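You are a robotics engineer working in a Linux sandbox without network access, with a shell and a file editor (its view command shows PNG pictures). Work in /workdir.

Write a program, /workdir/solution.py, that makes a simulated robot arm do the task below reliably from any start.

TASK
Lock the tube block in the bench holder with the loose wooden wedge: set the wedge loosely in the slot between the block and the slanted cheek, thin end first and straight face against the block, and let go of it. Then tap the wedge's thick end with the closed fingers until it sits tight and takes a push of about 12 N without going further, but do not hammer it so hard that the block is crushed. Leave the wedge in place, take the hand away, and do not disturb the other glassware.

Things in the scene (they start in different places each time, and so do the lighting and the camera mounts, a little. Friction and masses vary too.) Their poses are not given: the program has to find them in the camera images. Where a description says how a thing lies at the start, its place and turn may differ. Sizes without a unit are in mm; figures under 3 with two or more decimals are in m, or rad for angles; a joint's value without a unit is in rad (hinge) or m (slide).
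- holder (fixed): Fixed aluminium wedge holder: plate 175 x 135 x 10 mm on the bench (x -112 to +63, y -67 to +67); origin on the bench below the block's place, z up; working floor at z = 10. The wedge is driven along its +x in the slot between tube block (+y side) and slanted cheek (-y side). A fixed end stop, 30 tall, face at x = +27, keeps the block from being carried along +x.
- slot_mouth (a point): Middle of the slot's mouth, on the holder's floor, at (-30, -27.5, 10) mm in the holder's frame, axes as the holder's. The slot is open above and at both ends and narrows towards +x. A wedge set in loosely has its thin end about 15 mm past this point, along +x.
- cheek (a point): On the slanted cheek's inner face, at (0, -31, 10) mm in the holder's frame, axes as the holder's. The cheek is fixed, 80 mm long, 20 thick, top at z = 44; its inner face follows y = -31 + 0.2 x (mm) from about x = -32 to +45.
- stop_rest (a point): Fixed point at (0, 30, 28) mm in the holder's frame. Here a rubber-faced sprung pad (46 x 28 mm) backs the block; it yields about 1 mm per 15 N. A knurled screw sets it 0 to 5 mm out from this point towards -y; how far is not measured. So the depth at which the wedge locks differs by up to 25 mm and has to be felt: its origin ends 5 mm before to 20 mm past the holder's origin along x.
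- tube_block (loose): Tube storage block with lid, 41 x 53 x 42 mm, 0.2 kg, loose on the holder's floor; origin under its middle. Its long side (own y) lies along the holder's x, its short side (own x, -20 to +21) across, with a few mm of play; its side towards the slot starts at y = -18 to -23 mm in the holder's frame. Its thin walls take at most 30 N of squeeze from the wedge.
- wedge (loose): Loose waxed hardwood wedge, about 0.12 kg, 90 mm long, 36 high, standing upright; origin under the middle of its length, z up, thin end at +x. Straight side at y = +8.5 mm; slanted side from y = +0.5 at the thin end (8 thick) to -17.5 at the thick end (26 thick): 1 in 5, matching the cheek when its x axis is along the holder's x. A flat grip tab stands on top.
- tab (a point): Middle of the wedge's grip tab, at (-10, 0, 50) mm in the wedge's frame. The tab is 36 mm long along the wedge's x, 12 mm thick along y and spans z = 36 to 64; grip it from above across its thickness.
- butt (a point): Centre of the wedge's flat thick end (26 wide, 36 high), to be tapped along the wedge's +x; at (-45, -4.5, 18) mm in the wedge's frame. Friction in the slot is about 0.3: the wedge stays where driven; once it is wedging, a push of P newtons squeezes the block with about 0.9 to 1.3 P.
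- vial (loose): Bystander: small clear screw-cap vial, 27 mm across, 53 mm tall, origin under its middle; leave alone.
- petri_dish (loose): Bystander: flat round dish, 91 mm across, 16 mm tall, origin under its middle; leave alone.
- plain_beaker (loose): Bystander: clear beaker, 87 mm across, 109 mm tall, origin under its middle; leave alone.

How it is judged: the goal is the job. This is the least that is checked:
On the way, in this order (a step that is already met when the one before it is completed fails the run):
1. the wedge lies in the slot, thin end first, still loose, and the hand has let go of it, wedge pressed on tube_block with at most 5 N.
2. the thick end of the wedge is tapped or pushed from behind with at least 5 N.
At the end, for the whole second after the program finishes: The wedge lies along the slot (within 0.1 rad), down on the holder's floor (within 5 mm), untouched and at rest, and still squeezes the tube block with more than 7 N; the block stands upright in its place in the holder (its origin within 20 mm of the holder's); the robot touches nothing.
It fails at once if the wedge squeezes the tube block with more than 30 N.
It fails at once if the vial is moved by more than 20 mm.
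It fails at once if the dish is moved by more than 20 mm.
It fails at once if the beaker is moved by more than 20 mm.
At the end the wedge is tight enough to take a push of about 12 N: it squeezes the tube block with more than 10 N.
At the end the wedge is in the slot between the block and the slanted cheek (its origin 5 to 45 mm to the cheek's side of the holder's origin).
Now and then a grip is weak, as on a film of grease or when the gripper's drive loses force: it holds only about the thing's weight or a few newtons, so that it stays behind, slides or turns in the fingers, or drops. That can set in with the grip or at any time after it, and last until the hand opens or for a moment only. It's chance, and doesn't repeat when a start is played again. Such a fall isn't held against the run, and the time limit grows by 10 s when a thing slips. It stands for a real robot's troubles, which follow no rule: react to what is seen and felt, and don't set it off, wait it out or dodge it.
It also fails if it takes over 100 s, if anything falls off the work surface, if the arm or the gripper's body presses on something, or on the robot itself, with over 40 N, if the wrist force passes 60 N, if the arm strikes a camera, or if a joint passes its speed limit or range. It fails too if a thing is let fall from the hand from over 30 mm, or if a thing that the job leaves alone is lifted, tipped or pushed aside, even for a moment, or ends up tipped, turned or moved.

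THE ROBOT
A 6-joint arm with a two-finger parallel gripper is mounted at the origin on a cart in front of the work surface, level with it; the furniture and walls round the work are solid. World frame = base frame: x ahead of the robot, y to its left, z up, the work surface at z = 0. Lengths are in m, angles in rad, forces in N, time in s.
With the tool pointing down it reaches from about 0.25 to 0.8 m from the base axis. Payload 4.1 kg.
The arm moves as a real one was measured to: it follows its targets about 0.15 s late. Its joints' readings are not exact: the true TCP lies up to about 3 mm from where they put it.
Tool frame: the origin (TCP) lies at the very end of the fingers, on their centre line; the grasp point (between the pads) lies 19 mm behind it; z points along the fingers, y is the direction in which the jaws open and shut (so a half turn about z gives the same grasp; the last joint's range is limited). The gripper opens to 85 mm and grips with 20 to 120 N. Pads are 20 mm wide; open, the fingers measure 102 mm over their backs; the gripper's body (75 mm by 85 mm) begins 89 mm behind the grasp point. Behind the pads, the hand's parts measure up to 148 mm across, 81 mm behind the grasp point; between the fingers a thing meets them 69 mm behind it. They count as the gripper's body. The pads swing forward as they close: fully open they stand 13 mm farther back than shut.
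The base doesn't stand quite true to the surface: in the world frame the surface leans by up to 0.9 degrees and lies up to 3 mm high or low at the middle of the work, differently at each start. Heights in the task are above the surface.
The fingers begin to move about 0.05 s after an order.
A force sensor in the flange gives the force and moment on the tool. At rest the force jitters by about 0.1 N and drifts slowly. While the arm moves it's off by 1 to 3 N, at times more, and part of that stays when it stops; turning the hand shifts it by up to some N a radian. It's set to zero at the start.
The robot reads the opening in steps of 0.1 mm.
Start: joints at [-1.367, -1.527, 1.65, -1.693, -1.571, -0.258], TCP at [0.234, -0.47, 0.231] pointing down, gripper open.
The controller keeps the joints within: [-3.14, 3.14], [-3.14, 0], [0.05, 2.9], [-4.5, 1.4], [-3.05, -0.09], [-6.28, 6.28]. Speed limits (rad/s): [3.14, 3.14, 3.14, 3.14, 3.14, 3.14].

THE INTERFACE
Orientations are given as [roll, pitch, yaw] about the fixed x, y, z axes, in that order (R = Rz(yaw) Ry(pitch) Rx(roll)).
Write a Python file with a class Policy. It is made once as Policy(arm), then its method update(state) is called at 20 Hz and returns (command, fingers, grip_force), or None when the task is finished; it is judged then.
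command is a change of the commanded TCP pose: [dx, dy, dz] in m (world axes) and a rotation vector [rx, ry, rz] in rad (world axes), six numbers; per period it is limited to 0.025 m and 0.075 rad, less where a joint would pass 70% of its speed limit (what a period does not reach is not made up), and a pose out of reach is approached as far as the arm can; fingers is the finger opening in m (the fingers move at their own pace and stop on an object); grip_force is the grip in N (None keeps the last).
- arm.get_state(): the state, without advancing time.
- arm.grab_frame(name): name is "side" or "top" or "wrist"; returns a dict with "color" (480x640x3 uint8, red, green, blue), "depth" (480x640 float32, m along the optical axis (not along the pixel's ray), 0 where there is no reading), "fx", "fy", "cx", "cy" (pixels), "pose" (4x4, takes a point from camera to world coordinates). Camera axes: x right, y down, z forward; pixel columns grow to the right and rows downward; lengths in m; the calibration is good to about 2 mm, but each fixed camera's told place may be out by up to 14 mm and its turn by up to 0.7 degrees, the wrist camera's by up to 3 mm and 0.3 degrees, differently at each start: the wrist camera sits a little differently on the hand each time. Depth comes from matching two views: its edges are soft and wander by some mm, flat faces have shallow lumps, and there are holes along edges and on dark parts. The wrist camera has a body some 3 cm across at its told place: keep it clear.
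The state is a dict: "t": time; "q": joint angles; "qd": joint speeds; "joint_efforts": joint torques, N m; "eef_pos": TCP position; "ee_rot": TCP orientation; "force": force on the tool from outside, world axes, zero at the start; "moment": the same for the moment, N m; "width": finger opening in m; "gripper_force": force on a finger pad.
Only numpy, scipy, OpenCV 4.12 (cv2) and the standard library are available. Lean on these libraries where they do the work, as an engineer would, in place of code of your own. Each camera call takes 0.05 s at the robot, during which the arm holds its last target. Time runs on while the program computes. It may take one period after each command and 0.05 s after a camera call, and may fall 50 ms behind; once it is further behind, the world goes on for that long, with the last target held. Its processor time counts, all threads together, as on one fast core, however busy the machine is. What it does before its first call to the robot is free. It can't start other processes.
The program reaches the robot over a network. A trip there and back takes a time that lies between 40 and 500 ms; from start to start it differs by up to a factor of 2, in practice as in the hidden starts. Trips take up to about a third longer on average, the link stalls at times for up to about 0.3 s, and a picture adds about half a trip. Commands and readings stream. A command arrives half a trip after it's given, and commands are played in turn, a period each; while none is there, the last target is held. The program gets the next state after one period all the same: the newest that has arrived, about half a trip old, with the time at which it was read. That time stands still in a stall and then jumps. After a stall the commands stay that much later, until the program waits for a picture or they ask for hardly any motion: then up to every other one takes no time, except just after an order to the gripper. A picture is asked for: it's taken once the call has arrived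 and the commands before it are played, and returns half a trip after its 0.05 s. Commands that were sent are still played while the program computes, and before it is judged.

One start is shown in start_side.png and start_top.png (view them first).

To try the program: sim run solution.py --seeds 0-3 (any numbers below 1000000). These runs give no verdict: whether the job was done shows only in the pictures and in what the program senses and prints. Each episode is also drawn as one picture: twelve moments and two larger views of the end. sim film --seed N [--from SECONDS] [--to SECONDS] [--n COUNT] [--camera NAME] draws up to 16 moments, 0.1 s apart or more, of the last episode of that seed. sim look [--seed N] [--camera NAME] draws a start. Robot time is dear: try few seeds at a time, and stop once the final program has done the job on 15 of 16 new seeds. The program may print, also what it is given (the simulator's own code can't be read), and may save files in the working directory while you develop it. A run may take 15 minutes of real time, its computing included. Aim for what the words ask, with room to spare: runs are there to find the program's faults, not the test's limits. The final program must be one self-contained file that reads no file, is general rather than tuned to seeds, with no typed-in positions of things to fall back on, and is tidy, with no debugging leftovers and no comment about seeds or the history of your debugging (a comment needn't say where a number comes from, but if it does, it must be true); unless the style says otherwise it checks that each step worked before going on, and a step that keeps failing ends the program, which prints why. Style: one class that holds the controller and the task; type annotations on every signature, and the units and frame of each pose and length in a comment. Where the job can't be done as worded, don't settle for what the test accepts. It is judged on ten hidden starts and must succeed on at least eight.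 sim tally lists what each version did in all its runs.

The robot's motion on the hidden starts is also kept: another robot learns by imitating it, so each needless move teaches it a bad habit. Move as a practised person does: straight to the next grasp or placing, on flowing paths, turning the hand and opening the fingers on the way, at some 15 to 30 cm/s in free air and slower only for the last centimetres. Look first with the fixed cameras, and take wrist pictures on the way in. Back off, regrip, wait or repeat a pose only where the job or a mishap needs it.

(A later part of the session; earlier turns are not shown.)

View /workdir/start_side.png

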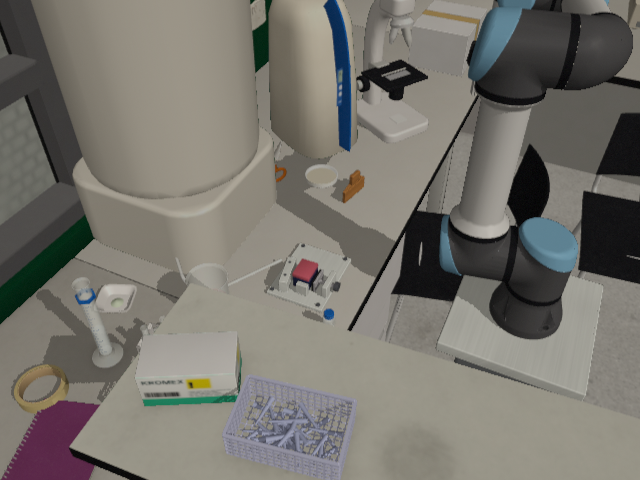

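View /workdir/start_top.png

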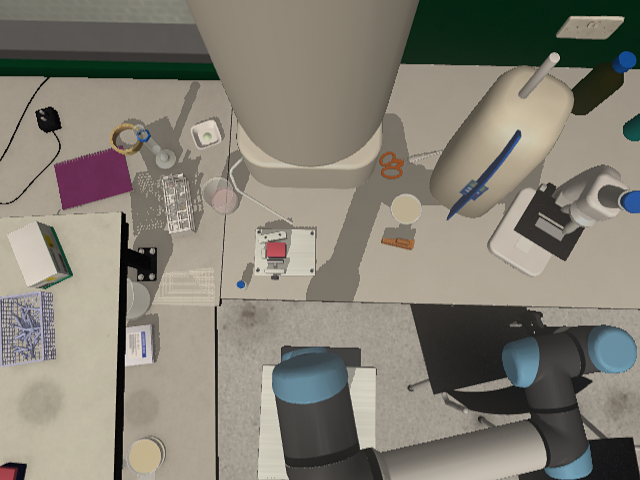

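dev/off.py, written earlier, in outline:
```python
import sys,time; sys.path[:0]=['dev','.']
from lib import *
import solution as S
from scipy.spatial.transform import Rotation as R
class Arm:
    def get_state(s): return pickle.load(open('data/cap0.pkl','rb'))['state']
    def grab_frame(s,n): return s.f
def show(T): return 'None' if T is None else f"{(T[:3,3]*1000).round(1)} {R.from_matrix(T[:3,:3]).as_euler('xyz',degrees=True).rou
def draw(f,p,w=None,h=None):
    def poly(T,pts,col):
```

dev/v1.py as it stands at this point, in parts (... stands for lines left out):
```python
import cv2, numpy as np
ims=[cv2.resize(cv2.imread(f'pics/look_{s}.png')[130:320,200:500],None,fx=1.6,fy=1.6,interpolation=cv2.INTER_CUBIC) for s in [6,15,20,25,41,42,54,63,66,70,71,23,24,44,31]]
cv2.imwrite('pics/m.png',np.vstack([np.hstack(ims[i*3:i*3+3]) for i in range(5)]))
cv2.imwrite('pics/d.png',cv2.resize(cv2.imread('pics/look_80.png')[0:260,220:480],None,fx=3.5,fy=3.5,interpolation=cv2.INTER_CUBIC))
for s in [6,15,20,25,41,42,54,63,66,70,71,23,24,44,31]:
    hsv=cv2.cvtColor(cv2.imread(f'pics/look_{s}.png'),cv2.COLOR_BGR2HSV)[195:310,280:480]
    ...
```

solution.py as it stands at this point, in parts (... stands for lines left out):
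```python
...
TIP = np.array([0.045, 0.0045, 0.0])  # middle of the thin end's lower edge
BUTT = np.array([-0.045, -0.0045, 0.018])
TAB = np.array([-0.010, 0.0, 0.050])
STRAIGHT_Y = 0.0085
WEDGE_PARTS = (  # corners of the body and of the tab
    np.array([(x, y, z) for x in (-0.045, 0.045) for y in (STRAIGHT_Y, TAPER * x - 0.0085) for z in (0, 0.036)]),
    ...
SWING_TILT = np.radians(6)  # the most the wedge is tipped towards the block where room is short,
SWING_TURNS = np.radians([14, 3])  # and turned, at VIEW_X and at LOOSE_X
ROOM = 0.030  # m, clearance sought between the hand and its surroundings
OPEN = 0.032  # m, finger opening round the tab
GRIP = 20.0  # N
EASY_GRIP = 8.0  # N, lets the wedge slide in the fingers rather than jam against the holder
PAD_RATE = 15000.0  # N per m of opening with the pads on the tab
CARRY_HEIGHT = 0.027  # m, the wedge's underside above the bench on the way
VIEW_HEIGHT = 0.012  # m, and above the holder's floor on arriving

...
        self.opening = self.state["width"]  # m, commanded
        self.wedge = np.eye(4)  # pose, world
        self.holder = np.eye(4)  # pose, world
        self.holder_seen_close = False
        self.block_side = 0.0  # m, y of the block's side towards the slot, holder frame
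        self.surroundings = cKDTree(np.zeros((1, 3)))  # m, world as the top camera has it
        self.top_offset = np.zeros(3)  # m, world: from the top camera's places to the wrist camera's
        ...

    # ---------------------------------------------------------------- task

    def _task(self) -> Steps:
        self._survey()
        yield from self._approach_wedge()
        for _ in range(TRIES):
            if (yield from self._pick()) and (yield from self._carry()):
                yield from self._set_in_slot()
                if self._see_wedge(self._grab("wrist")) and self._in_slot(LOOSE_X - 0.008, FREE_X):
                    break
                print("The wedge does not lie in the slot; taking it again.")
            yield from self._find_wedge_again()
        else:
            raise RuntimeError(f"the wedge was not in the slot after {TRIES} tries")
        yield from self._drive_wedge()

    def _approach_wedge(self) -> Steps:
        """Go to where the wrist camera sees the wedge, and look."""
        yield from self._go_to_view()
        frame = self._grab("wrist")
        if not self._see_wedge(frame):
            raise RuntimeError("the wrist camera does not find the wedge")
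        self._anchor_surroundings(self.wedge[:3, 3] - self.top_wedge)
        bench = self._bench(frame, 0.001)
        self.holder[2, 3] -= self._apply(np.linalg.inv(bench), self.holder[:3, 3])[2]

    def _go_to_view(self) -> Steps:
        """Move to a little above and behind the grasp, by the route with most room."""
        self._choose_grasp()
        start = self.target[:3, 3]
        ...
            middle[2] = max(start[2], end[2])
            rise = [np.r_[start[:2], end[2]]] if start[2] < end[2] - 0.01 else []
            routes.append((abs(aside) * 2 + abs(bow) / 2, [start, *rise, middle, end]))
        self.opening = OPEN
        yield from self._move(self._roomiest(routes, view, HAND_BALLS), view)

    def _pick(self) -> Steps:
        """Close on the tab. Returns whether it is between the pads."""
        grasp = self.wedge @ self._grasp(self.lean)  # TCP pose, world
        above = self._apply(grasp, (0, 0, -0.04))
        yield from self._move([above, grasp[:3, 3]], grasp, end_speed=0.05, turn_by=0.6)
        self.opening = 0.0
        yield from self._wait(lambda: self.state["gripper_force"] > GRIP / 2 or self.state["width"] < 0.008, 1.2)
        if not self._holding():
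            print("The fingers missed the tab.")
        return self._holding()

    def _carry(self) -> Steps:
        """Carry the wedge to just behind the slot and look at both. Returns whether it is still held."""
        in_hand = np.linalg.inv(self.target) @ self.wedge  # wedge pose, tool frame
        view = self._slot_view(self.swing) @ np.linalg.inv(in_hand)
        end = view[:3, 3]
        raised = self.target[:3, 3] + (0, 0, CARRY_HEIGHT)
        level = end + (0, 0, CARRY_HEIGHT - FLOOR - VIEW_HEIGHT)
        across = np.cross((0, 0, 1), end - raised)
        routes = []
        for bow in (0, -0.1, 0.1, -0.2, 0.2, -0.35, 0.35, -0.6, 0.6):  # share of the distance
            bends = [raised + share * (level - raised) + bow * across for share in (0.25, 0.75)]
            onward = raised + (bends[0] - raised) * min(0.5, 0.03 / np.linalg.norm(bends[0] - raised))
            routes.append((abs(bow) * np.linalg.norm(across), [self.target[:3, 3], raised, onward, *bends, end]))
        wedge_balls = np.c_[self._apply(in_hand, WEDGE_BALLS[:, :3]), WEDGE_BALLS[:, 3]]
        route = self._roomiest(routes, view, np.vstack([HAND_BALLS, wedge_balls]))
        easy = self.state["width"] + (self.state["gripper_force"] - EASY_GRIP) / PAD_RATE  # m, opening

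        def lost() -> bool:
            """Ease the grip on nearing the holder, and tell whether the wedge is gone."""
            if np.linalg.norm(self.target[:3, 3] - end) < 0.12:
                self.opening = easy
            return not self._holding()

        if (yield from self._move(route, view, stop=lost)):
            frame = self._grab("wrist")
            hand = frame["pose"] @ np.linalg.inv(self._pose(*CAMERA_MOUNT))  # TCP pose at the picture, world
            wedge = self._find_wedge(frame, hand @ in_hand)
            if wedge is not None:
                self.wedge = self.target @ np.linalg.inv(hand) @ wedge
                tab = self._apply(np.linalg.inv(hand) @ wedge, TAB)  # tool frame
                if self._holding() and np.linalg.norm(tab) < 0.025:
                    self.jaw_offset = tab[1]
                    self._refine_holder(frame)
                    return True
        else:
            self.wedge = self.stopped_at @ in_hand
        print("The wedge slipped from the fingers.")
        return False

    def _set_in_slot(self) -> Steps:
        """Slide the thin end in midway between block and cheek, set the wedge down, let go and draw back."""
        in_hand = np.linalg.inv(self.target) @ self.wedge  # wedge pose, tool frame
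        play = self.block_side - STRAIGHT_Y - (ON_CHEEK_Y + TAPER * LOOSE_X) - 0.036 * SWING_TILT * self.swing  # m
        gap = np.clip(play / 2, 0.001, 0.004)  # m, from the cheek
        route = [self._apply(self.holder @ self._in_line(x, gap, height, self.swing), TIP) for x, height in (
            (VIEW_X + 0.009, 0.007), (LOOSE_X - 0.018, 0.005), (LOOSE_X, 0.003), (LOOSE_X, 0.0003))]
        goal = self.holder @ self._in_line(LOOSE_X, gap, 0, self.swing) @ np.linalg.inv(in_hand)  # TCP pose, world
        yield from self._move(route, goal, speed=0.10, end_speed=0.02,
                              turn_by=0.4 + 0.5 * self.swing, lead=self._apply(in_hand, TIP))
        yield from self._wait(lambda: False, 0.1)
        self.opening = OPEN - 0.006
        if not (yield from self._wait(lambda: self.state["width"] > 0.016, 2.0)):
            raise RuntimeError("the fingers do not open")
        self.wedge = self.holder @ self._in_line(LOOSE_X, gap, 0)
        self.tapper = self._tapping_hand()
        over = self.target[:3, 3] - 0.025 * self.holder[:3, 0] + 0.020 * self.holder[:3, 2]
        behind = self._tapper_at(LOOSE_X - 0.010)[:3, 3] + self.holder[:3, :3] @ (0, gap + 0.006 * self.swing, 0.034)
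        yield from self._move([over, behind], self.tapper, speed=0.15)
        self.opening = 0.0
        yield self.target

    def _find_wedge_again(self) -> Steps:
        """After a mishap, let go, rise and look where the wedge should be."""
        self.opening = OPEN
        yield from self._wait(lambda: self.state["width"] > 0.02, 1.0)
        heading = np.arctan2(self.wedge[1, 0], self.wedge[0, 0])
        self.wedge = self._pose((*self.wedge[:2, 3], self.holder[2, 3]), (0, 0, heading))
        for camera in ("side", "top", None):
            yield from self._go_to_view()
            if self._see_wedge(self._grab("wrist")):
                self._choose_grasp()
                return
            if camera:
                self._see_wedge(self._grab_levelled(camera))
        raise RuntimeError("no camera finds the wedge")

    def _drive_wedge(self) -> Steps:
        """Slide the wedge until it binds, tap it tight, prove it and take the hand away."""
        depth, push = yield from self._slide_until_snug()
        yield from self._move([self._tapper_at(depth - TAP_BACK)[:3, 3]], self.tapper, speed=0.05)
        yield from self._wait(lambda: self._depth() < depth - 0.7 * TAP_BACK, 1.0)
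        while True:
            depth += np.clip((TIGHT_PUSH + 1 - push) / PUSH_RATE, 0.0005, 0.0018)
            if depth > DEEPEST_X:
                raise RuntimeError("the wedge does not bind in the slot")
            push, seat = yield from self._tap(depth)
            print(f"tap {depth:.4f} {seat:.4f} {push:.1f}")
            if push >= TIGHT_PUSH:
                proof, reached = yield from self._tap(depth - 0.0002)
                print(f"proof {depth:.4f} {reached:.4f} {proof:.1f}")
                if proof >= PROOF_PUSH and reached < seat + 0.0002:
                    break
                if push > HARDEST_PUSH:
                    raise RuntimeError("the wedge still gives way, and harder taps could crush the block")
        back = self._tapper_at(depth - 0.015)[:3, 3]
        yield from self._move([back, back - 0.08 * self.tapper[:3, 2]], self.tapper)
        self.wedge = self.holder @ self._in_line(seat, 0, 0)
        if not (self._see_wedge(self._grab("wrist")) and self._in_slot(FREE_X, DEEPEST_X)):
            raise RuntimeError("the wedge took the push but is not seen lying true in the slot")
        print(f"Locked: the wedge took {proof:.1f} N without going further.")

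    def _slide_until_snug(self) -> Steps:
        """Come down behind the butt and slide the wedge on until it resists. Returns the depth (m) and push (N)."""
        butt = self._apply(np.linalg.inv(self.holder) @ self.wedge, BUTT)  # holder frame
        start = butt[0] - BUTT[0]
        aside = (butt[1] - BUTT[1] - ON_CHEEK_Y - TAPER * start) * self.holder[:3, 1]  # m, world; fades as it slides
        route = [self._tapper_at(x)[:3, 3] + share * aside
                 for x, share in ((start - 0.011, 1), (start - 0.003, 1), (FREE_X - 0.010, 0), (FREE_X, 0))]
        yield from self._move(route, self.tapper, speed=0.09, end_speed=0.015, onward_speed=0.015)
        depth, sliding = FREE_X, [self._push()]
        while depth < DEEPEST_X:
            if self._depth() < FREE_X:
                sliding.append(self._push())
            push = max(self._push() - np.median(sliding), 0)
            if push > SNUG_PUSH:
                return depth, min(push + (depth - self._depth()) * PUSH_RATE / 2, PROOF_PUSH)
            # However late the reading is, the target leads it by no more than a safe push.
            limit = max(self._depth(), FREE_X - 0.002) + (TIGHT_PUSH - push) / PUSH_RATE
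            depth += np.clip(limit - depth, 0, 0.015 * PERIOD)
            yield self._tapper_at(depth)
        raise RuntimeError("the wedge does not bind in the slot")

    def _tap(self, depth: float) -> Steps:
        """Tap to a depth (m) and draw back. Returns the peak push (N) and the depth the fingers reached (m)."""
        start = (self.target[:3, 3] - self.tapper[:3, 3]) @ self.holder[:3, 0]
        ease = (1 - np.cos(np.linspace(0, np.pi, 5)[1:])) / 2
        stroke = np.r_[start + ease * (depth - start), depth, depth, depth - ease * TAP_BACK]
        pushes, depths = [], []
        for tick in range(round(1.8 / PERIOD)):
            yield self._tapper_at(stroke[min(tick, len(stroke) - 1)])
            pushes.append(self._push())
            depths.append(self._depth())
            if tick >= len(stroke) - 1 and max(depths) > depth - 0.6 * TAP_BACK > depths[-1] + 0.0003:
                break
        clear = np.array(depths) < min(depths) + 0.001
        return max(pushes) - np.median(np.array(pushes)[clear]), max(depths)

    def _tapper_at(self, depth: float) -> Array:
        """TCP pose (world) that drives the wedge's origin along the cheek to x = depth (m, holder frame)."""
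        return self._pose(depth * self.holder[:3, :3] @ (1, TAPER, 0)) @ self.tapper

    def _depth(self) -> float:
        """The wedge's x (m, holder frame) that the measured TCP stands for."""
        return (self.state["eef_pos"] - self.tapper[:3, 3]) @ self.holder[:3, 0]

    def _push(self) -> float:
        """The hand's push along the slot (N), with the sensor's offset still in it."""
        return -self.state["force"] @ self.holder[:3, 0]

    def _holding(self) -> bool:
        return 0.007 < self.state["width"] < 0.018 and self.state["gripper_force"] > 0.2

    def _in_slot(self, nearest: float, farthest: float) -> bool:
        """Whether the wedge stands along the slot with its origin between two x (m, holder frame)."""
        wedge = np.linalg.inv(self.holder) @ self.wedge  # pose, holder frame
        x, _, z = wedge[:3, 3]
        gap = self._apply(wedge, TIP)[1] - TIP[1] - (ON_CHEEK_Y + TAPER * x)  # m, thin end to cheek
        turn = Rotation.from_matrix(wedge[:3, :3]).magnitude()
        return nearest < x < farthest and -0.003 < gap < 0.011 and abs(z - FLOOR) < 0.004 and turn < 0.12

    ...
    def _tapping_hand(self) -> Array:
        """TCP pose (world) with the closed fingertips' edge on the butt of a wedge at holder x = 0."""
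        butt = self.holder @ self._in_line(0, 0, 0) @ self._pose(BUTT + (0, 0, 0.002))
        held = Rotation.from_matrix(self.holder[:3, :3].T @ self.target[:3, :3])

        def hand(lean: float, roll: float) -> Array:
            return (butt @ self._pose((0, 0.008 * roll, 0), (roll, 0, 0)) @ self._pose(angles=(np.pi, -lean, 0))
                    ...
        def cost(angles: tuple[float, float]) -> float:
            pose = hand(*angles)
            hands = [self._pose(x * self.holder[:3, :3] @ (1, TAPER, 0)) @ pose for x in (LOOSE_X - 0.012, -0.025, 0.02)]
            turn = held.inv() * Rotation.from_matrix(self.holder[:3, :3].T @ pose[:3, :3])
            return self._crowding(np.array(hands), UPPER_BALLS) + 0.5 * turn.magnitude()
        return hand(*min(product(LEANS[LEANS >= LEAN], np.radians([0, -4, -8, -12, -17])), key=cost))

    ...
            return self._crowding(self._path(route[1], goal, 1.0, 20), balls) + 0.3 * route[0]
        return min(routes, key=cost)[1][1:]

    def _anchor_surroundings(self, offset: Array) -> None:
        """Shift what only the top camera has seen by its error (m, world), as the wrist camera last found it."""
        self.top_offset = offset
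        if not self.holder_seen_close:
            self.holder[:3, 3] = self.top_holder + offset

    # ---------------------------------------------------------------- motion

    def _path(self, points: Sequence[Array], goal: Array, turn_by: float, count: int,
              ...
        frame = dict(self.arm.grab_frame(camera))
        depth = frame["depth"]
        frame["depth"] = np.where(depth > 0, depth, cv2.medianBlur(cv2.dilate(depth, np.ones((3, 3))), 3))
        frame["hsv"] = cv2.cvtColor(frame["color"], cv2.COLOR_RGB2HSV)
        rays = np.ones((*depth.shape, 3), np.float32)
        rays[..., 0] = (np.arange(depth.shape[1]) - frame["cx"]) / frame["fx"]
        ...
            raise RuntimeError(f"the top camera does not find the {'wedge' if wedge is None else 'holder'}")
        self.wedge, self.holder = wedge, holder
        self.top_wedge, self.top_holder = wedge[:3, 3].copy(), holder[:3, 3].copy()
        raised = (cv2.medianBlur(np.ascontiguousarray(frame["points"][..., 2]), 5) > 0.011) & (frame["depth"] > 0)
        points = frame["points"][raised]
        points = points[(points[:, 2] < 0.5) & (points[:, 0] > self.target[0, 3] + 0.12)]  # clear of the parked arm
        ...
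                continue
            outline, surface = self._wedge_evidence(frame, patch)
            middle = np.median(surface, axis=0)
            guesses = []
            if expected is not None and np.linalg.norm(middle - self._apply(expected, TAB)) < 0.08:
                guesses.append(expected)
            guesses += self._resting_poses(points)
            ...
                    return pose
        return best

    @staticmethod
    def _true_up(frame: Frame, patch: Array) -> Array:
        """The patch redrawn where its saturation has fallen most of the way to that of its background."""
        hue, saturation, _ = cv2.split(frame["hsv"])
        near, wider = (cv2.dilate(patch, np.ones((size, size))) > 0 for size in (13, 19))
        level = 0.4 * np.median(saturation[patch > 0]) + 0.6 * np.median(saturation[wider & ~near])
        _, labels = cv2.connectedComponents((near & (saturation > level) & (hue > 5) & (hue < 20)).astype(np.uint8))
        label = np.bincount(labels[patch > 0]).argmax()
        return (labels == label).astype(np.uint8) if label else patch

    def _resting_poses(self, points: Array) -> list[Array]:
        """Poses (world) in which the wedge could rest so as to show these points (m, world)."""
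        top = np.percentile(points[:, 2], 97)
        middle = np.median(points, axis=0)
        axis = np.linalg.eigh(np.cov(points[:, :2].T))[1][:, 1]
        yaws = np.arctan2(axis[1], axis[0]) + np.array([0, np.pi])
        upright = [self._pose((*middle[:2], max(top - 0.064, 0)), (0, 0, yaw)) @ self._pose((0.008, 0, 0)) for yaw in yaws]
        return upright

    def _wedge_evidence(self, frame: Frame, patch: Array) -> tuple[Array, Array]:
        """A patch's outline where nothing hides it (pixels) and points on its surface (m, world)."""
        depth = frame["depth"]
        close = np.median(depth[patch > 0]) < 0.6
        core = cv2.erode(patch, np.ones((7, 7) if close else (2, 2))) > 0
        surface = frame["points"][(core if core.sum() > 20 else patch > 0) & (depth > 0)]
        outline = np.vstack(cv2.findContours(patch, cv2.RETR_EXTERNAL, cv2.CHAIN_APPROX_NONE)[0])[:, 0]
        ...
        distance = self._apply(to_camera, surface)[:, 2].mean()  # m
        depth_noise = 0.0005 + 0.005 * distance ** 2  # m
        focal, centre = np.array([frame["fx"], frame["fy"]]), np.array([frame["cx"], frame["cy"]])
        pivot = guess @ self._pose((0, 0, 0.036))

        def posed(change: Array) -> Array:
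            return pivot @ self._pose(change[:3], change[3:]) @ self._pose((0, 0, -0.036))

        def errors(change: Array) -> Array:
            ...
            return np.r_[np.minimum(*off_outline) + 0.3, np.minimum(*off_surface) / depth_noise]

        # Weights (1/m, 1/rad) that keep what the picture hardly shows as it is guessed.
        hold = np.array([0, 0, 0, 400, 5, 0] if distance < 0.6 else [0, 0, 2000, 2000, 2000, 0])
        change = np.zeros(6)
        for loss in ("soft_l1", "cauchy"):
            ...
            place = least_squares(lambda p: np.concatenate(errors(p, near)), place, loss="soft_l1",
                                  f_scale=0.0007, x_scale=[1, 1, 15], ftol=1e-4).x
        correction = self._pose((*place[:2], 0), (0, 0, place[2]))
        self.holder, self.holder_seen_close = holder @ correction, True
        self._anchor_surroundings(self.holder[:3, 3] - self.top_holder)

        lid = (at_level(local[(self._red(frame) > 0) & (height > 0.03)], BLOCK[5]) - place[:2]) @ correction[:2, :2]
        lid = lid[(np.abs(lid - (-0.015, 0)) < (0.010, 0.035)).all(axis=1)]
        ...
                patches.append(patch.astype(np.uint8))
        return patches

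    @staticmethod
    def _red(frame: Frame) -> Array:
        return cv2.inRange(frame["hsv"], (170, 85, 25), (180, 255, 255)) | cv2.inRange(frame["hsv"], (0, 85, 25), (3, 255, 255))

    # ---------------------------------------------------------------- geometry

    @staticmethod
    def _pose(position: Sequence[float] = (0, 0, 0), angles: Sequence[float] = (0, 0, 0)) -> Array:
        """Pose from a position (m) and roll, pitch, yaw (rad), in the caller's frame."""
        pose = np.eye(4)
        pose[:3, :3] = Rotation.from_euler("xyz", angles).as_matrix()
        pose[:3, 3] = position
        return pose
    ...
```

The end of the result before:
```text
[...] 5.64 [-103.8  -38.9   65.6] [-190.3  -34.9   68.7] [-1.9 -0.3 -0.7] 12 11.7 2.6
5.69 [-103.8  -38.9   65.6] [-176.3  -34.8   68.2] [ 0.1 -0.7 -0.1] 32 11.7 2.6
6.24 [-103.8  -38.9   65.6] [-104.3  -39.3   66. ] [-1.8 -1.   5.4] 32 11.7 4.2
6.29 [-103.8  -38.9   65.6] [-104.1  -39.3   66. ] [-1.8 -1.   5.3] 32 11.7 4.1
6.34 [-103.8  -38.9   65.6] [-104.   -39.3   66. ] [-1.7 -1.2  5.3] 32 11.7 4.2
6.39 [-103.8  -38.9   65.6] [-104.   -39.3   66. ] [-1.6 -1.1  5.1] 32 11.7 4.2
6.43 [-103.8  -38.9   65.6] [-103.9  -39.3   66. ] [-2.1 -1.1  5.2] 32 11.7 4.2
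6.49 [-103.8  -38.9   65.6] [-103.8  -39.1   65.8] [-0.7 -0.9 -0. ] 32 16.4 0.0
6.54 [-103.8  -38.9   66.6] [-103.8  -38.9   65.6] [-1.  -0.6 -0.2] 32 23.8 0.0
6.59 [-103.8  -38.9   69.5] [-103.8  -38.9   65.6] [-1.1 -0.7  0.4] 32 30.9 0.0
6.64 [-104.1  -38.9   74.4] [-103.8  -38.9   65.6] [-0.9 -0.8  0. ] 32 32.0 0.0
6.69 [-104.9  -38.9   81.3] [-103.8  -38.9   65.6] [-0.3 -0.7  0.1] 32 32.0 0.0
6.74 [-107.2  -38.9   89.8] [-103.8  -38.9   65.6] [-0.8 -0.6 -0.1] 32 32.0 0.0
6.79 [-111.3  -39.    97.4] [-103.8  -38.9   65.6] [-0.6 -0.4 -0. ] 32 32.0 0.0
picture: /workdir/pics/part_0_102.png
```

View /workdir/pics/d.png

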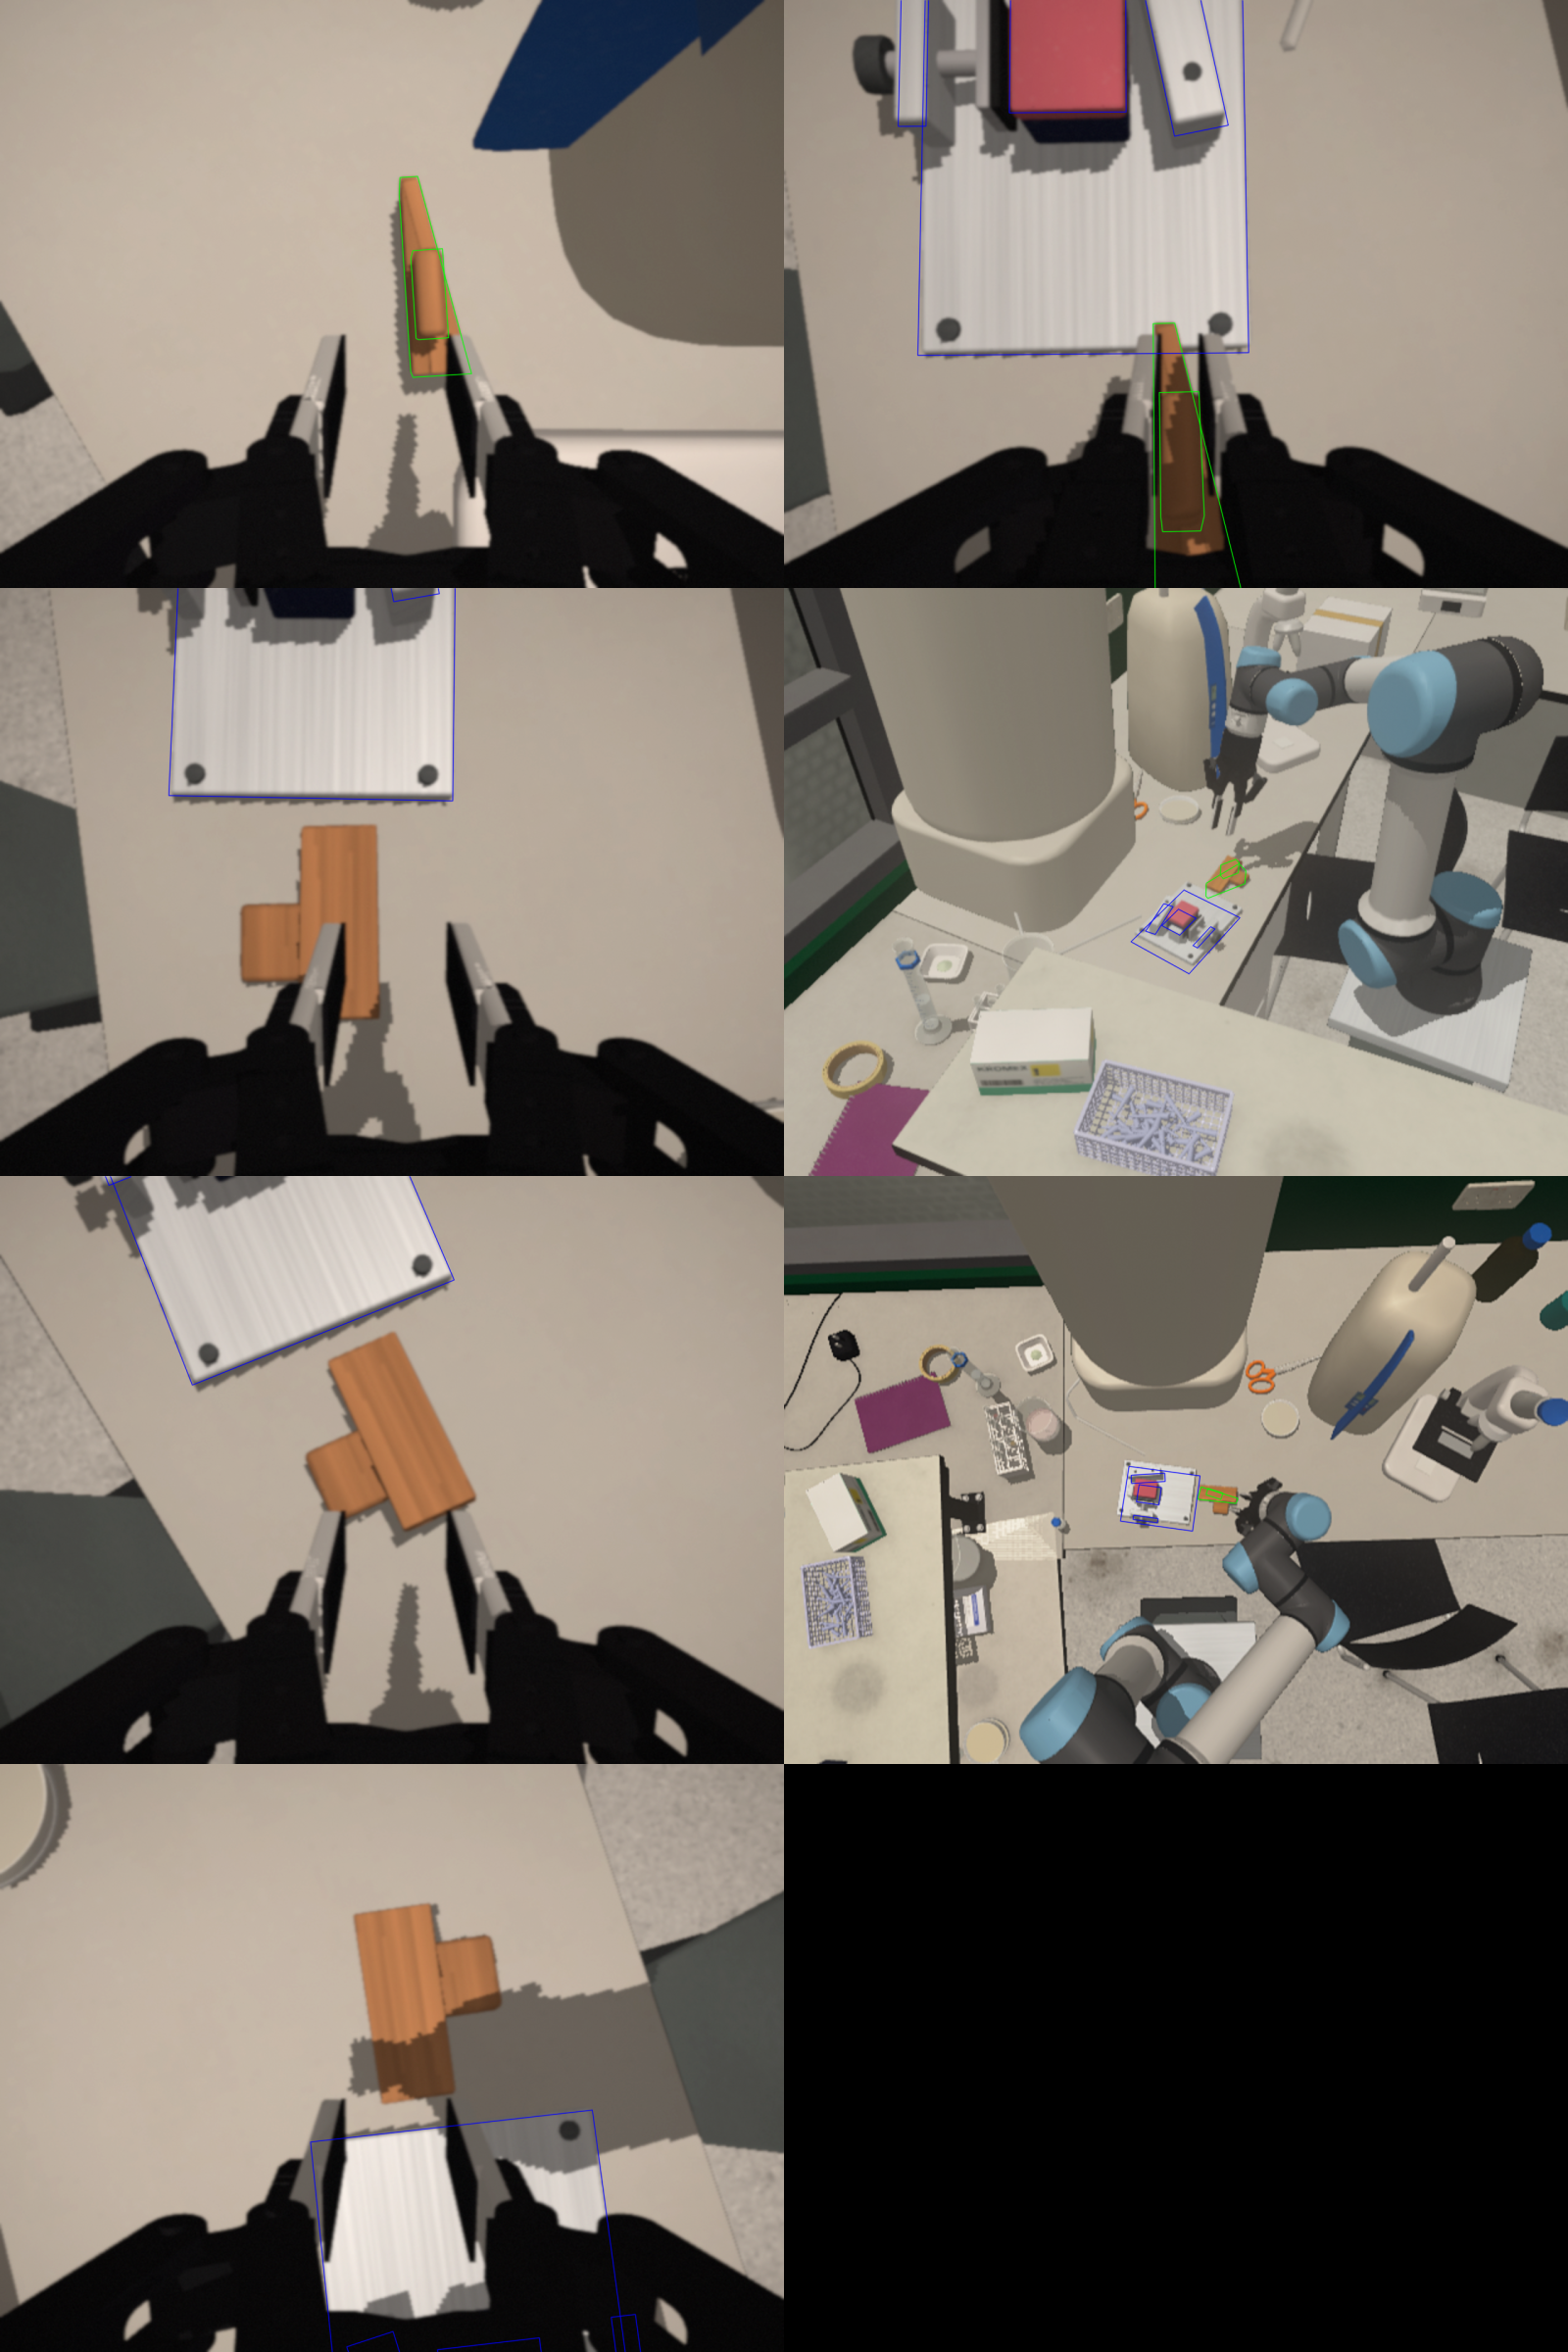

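```bash
cd /workdir; python3 - <<'E'
exec(open('dev/ed.py').read())
between("    def _task(self)","    def _go_to_view",'''    def _task(self) -> Steps:
        self._survey()
        yield from self._approach_wedge()
        for _ in range(TRIES):
            if not self._upright():
                yield from self._stand_up()
            elif (yield from self._pick()) and (yield from self._carry()):
                yield from self._set_in_slot()
                if self._see_wedge(self._grab("wrist")) and self._in_slot(LOOSE_X - 0.008, FREE_X - 0.015):
                    yield from self._drive_wedge()
                    return
                print("The wedge does not lie in the slot.")
            yield from self._find_wedge_again()
        raise RuntimeError(f"the wedge was not in the slot after {TRIES} tries")

    def _approach_wedge(self) -> Steps:
        """Go to where the wrist camera sees the wedge, and correct the top camera's places by what it sees."""
        yield from self._go_to_view()
        frame = self._grab("wrist")
        if not self._see_wedge(frame):
            raise RuntimeError("the wrist camera does not find the wedge")
        self.bench = self._bench(frame, 0.001)
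        self.top_offset = self.wedge[:3, 3] - self.top_wedge
        self.holder[:3, 3] = self._on_bench(self.top_holder + self.top_offset, 0.0)[:3, 3]

''')
between("    def _pick(","    def _set_in_slot",'''    def _pick(self) -> Steps:
        """Close on the tab across its thickness. Returns whether it is between the pads."""
        return (yield from self._grip(self.wedge @ self._grasp(self.lean), TAB_THICKNESS))

    def _grip(self, grasp: Array, thickness: float) -> Steps:
        """Come down to a TCP pose (world) and close on a thickness (m). Returns whether that is what it holds."""
        self.thickness, self.opening = thickness, thickness + SPARE_OPENING
        above = self._apply(grasp, (0, 0, -0.04))
        if self._angle(self.target, grasp) > 0.6:
            yield from self._move([above + (0, 0, 0.02)], grasp)
        near = np.linalg.norm(self.target[:3, 3] - grasp[:3, 3]) < 0.045
        yield from self._move([grasp[:3, 3]] if near else [above, grasp[:3, 3]], grasp, end_speed=0.05, turn_by=0.6)
        self.opening = 0.0
        yield from self._wait(lambda: self.state["gripper_force"] > 0.8 * GRIP, 1.0)
        if not self._holding():
            print("The fingers missed the tab.")
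        return self._holding()

    def _carry(self) -> Steps:
        """Carry the wedge to just behind the slot and look at both. Returns whether it is there and well held."""
        gripped = np.linalg.inv(self.target) @ self.wedge  # wedge pose as first held, tool frame
        for _ in range(TRIES):
            in_hand = np.linalg.inv(self.target) @ self.wedge  # wedge pose, tool frame
            arrived = yield from self._fly_to_slot(in_hand)
            self.wedge = (self.target if self._holding() else self.stopped_at) @ in_hand
            if self._holding():
                frame = self._grab("wrist")
                hand = frame["pose"] @ np.linalg.inv(self._pose(*CAMERA_MOUNT))  # TCP pose at the picture, world
                wedge = self._find_wedge(frame, hand @ in_hand)
            if not self._holding():
                print("The wedge slipped from the fingers.")
                return False
            if wedge is None:
                break
            in_hand = np.linalg.inv(hand) @ wedge
            self.wedge = self.target @ in_hand
            slid = np.linalg.norm(self._apply(in_hand, TAB) - self._apply(gripped, TAB))  # m
            weak = self.opening == 0 and self.state["gripper_force"] < 0.6 * GRIP
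            if slid > 0.012 or self._angle(in_hand, gripped) > 0.25 or weak:
                break
            if arrived:
                self.jaw_offset = self._apply(in_hand, TAB)[1]
                self._refine_holder(frame)
                return True
        print("The wedge is not well held; putting it down to grip again.")
        yield from self._put_down()
        return False

    def _fly_to_slot(self, in_hand: Array) -> Steps:
        """Lift the wedge (pose in the tool frame) and take it behind the slot. Returns False if the grip changes."""
        view = self._slot_view(self.swing) @ np.linalg.inv(in_hand)  # TCP pose, world
        start, end = self.target[:3, 3], view[:3, 3]
        height = self.wedge[2, 3] - self._ground(self.wedge[:3, 3])
        raised = start + (0, 0, max(CARRY_HEIGHT - height, 0))
        level = end + (0, 0, CARRY_HEIGHT - FLOOR - VIEW_HEIGHT)
        across = np.cross((0, 0, 1), end - raised)
        routes = []
        for bow in (0, -0.1, 0.1, -0.2, 0.2, -0.35, 0.35, -0.6, 0.6):  # share of the distance
            bends = [raised + share * (level - raised) + bow * across for share in (0.25, 0.75)]
            onward = raised + (bends[0] - raised) * 0.03 / max(np.linalg.norm(bends[0] - raised), 0.06)
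            routes.append((abs(bow) * np.linalg.norm(across), [start, raised, onward, *bends, end]))
        route = self._roomiest(routes, view, self._balls_with_wedge(in_hand))
        width = self.state["width"]

        def grip_changed() -> bool:
            """Tell whether the wedge is slipping, and ease the grip on nearing the holder."""
            if self.opening > 0:
                return not self._holding()
            if self.state["gripper_force"] < 0.6 * GRIP or self.state["width"] < width - 0.0008:
                return True
            if np.linalg.norm(self.target[:3, 3] - end) < 0.12:
                self._ease_grip()
            return False

        return (yield from self._move(route, view, stop=grip_changed))

''')
rep('''        self.opening = OPEN - 0.006
        if not (yield from self._wait(lambda: self.state["width"] > 0.016, 2.0)):
            raise RuntimeError("the fingers do not open")
''','''        yield from self._let_go()
''')
rep("        yield from self._wait(lambda: False, 0.1)\n","")
between("    def _find_wedge_again","    def _drive_wedge",'''    def _find_wedge_again(self) -> Steps:
        """After a mishap, open the hand and look for the wedge, first where it should be."""
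        self.opening = max(self.opening, TAB_THICKNESS + SPARE_OPENING)
        yield from self._wait(lambda: self.state["width"] > 0.02 and np.abs(self.state["qd"]).max() < 0.003, 1.5)
        self.target = self._tcp()
        astride = np.linalg.norm(self.target[:3, 3] - self._apply(self.wedge, TAB)) < 0.04
        if self.standing and astride and self._see_wedge(self._grab("wrist")) and self._upright():
            return
        for camera in ("side", "top", None):
            self.wedge = self._on_bench(self._apply(self.wedge, (0, 0, 0.025)), self._heading(self.wedge))
            yield from self._go_to_view()
            frame = self._grab("wrist")
            if self._see_wedge(frame):
                self._choose_grasp()
                return
            if camera:
                self._see_wedge(self._grab_levelled(camera))
        raise RuntimeError("no camera finds the wedge")

    def _stand_up(self) -> Steps:
        """Take a fallen wedge by the ends of its tab, turn it upright and put it down."""
        print("The wedge has fallen over; standing it up.")
        down = -np.sign(self.wedge[2, 1])  # +1 where the wedge's y points down
        tips = np.array(list(product((-PAD_HALF, PAD_HALF), (-0.034, 0.034), (0,))))  # open fingertips, tool frame

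        def grasp(slant: float) -> Array:
            """TCP pose (world), slanted (rad) towards the tab's top, as low as the fingertips can go."""
            along = np.array([0, down * np.cos(slant), -np.sin(slant)])  # tool z, wedge frame
            camera = np.array([0, down * np.sin(slant), np.cos(slant)])  # tool x
            pose = self._pose(TAB)
            pose[:3, :3] = np.c_[camera, np.cross(along, camera), along]
            pose = self.wedge @ pose
            room = min(tip[2] - self._ground(tip) for tip in self._apply(pose, tips))
            return self._pose((0, 0, max(0.002 - room, -0.004))) @ pose

        def cost(slant: float) -> float:
            pose = grasp(slant)
            return self._crowding(pose[None], UPPER_BALLS) + self._strain(pose) + 0.3 * abs(slant - 0.6)

        if (yield from self._grip(grasp(min((0.25, 0.4, 0.6), key=cost)), TAB_LENGTH)):
            in_hand = np.linalg.inv(self.target) @ self.wedge  # wedge pose, tool frame
            yield from self._move([self.target[:3, 3] + (0, 0, 0.032)], self.target)
            self.wedge = self.target @ in_hand
            if self._holding():
                yield from self._put_down()
        yield from self._let_go()
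        yield from self._move([self.target[:3, 3] + (0, 0, 0.045)], self.target)

    def _put_down(self) -> Steps:
        """Stand the held wedge on the nearest free piece of bench that the hand can get at."""
        in_hand = np.linalg.inv(self.target) @ self.wedge  # wedge pose, tool frame
        balls = self._balls_with_wedge(in_hand)
        tab = self._apply(self.wedge, TAB)  # world

        def stood(choice: tuple[float, float, float]) -> Array:
            """Wedge pose (world) after a shift in x and y (m) and a turn (rad)."""
            return self._on_bench(tab + (*choice[:2], 0), self._heading(self.wedge) + choice[2]) @ self._pose((-TAB[0], 0, 0))

        def cost(choice: tuple[float, float, float]) -> float:
            wedge = stood(choice)
            hand = wedge @ np.linalg.inv(in_hand)
            feet = self._apply(wedge, WEDGE_PARTS[0])
            off_plate = self._outside(PLATE, self._apply(np.linalg.inv(self.holder), feet)[:, :2]).min()
            if off_plate < 0.012 or feet[:, 0].min() < self.bench_front + 0.02:
                return np.inf
            return self._crowding(hand[None], balls) + self._strain(hand) + 2 * np.hypot(*choice[:2]) + 0.1 * abs(choice[2])

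        shifts = (0, -0.03, 0.03, -0.07, 0.07, -0.11, 0.11)
        wedge = stood(min(product(shifts, shifts, np.radians([0, -45, 45, -90, 90])), key=cost))
        hand, end = wedge @ np.linalg.inv(in_hand), self._apply(wedge, TAB) + (0, 0, 0.001)
        way = np.linalg.norm((end - tab)[:2]) + 0.1 * self._angle(self.target, hand)  # m
        route = [end]
        if way > 0.015:
            over = end[2] + 0.020
            yield from self._move([np.r_[tab[:2], over], np.r_[end[:2], over]], hand, speed=0.15,
                                  lead=self._apply(in_hand, TAB), stop=lambda: not self._holding())
        if self._holding():
            self._ease_grip()
            self.standing = yield from self._move(route, hand, speed=0.022, turn_by=0.5, lead=self._apply(in_hand, TAB),
                                                  stop=lambda: not self._holding())
        self.wedge = self.target @ in_hand

    def _ease_grip(self) -> None:
        """Open the fingers by the hair that leaves EASY_GRIP on the pads."""
        squash = (self.thickness - self.state["width"]) * EASY_GRIP / max(self.state["gripper_force"], 1.0)  # m
        self.opening = self.thickness - np.clip(squash, 0.0004, 0.0015)

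    def _let_go(self) -> Steps:
        """Let the arm catch up with its target, then open the fingers clear of the tab."""
        yield from self._wait(lambda: False, 0.1)
        self.opening = self.thickness + 0.7 * SPARE_OPENING
        if not (yield from self._wait(lambda: self.state["width"] > self.thickness + 0.004, 2.0)):
            raise RuntimeError("the fingers do not open")

''')
rep("        route = [end]\n","");rep("self._move(route, hand, speed=0.022","self._move([end], hand, speed=0.022")
rep('''        self.thickness, self.opening = thickness, thickness + SPARE_OPENING
''','''        self.thickness, self.opening, self.standing = thickness, thickness + SPARE_OPENING, False
''')
rep('''        return 0.007 < self.state["width"] < 0.018 and self.state["gripper_force"] > 0.2
''','''        return abs(self.state["width"] - self.thickness) < 0.005 and self.state["gripper_force"] > 0.2

    def _upright(self) -> bool:
        return self.wedge[2, 2] > 0.7
''')
rep("turn = Rotation.from_matrix(wedge[:3, :3]).magnitude()","turn = self._angle(self.holder, self.wedge)")
rep("        held = Rotation.from_matrix(self.holder[:3, :3].T @ self.target[:3, :3])\n","")
rep('''            turn = held.inv() * Rotation.from_matrix(self.holder[:3, :3].T @ pose[:3, :3])
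''','');rep("0.5 * turn.magnitude()","0.5 * self._angle(self.target, pose)")
between("    def _anchor_surroundings","    # ---------------------------------------------------------------- motion",'''    def _balls_with_wedge(self, in_hand: Array) -> Array:
        """The balls (m, tool frame) of the hand and of the wedge that it holds at this pose (tool frame)."""
        return np.vstack([HAND_BALLS, np.c_[self._apply(in_hand, WEDGE_BALLS[:, :3]), WEDGE_BALLS[:, 3]]])

    def _strain(self, hand: Array) -> float:
        """A cost for TCP poses (world) that fold the wrist in towards the base or stretch it out: 1 per 5 cm."""
        radius = np.hypot(*self._apply(hand, (0, 0, -WRIST_LENGTH))[:2])
        return max(0.36 - radius, radius - 0.75, 0) / 0.05

    def _on_bench(self, point: Array, heading: float) -> Array:
        """Pose (world) that stands on the bench under a point (m, world), its x at a heading (rad)."""
        foot = self._apply(np.linalg.inv(self.bench), point) * (1, 1, 0)
        return self.bench @ self._pose(foot, (0, 0, heading))

    def _ground(self, point: Array) -> float:
        """Height (m, world) of the bench or the holder's floor under a point (m, world)."""
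        on_plate = self._outside(PLATE, self._apply(np.linalg.inv(self.holder), point)[:2]) < 0.003
        return self._on_bench(point, 0.0)[2, 3] + FLOOR * on_plate

''')
rep('''        self.holder, self.holder_seen_close = holder @ correction, True
        self._anchor_surroundings(self.holder[:3, 3] - self.top_holder)
''','''        self.holder = holder @ correction
        self.top_offset = self.holder[:3, 3] - self.top_holder
''')
rep("        self.holder_seen_close = False\n",'''        self.bench = np.eye(4)  # pose of its plane, world
        self.bench_front = 0.0  # m, world x of its near edge
        self.thickness = TAB_THICKNESS  # m, of what the fingers hold
        self.standing = False  # whether the wedge has just been put down between the fingers
''')
rep("OPEN = 0.032  # m, finger opening round the tab","WRIST_LENGTH = 0.31  # m from the TCP back to the wrist's middle\nSPARE_OPENING = 0.020  # m more than the thickness to be gripped")
rep("self.opening = OPEN\n","self.opening = TAB_THICKNESS + SPARE_OPENING\n")
rep("PAD_RATE = 15000.0  # N per m of opening with the pads on the tab\n","")
rep("STRAIGHT_Y = 0.0085","TAB_THICKNESS, TAB_LENGTH = 0.012, 0.036\nSTRAIGHT_Y = 0.0085")
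rep("TRIES = 5","TRIES = 7")
rep('''        raised = (cv2.median''','''        level = frame["points"][np.abs(frame["points"][..., 2]) < 0.004]
        self.bench_front = np.percentile(level[(np.abs(level[:, 1] - wedge[1, 3]) < 0.1) & self._within_reach(level), 0], 2)
        raised = (cv2.median''')
between("            guesses = []\n","    @staticmethod\n    def _true_up",'''            guesses = self._resting_poses(points)
            if expected is not None and np.linalg.norm(middle - self._apply(expected, TAB)) < 0.08:
                guesses.insert(0, expected)
            for guess in guesses:
                pose, score = self._fit_wedge(frame, outline, surface, guess)
                if score > best_score:
                    best, best_score = pose, score
                if guess is expected and frame["close"] and score > 0.7:
                    return pose
        return best

''')
rep('''        if score''' if False else '''        frame["hsv"] =''','''        frame["close"] = camera == "wrist"
        frame["hsv"] =''')
rep('''        close = np.median(depth[patch > 0]) < 0.6
''','');rep("if close else",'if frame["close"] else');rep("        if close:",'        if frame["close"]:');rep("if distance < 0.6 else",'if frame["close"] else')
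between("        upright = [self._pose((*middle","    def _wedge_evidence",'''        rests = []  # pose on a level surface, with the middle of what shows at the origin; height
        if top > 0.035:
            rests.append((self._pose((0.008, 0, 0)), 0.064))
        if top < 0.050:
            rests.append((self._pose((0.002, -0.025, STRAIGHT_Y), (-np.pi / 2, 0, 0)), 0.025))
            rests.append((self._pose((0.002, 0.025, STRAIGHT_Y), (np.pi / 2, np.arctan(TAPER), 0)), 0.025))
        return [self._pose((*middle[:2], max(top - height, 0)), (0, 0, yaw)) @ rest for rest, height in rests for yaw in yaws]

''')
rep("        pivot = guess @ self._pose((0, 0, 0.036))\n","        pivot = self._pose(self._apply(guess, (0, 0, 0.036)), (0, 0, self._heading(guess)))\n        from_pivot = np.linalg.inv(pivot) @ guess\n")
rep("@ self._pose((0, 0, -0.036))","@ from_pivot")
rep("[0, 0, 0, 400, 5, 0]","[0, 0, 0, 400 * guess[2, 2] ** 2, 5, 0]")
rep('''    @staticmethod
    def _within_reach''','''    @staticmethod
    def _angle(one: Array, other: Array) -> float:
        """The turn (rad) between two poses in the same frame."""
        return Rotation.from_matrix(one[:3, :3].T @ other[:3, :3]).magnitude()

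    @staticmethod
    def _heading(pose: Array) -> float:
        """Direction (rad) of a pose's x axis about the z of the frame it is given in."""
        return np.arctan2(pose[1, 0], pose[0, 0])

    @staticmethod
    def _within_reach''')
save()
E
cat > dev/off2.py <<'E'
import sys; sys.path[:0]=['dev','.']
from off import *
a=Arm();p=S.Policy(a);o=p._fit_wedge;sc=[]
def fw(*x):
    r=o(*x);sc.append(round(r[1],2));return r
p._fit_wedge=fw
d=pickle.load(open('data/run9.pkl','rb'));ims=[]
for i,w,e,h in d['fits']:
    a.f=d['frames'][i];sc.clear();n=a.f['name'];f=p._grab(n) if n=='wrist' else p._grab_levelled(n);w=p._find_wedge(f,e);print(n,show(w),sc)
    if i>=3: ims.append(cv2.resize(draw(f,p,w),(640,480),interpolation=cv2.INTER_AREA))
d=pickle.load(open('data/run8.pkl','rb'));a.f=d['frames'][0];f=p._grab_levelled('top');sc.clear();w=p._find_wedge(f);print(sc)
ims.append(cv2.resize(draw(f,p,w)[440:590,780:980],(640,480),interpolation=cv2.INTER_NEAREST))
cv2.imwrite('pics/d.png',np.vstack([np.hstack(ims[:3]),np.hstack(ims[3:6])]))
E
python3 dev/off2.py
```

View /workdir/pics/d.png

```text
top [ 533.6 -387.8   -0.1] [-0. -0. 62.] [0.97, 0.88]
wrist [ 519.6 -396.3   -6.4] [-0.2 -0.6 62.4] [0.86]
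wrist [476.7 -73.   15. ] [-0.1 24.6 81.2] [0.8]
wrist None [0.25, 0.56, 0.42]
side [469.3 -99.4   8.2] [-90.   -0.   83.2] [0.8, 0.96, 0.77, 0.82, 0.89, 0.85, 0.84]
wrist [469.5 -84.8   4.8] [-90.7   0.   82.6] [0.37, 0.9, 0.44, 0.67, 0.5]
top [483.4 -76.7  11.1] [-90.    0.   82.6] [0.65, 0.97, 0.79, 0.82, 0.86]
wrist [469.8 -85.9   5.8] [-90.3  -0.3  82.6] [0.41, 0.83, 0.36, 0.49, 0.76]
[0.9, 0.86]
```

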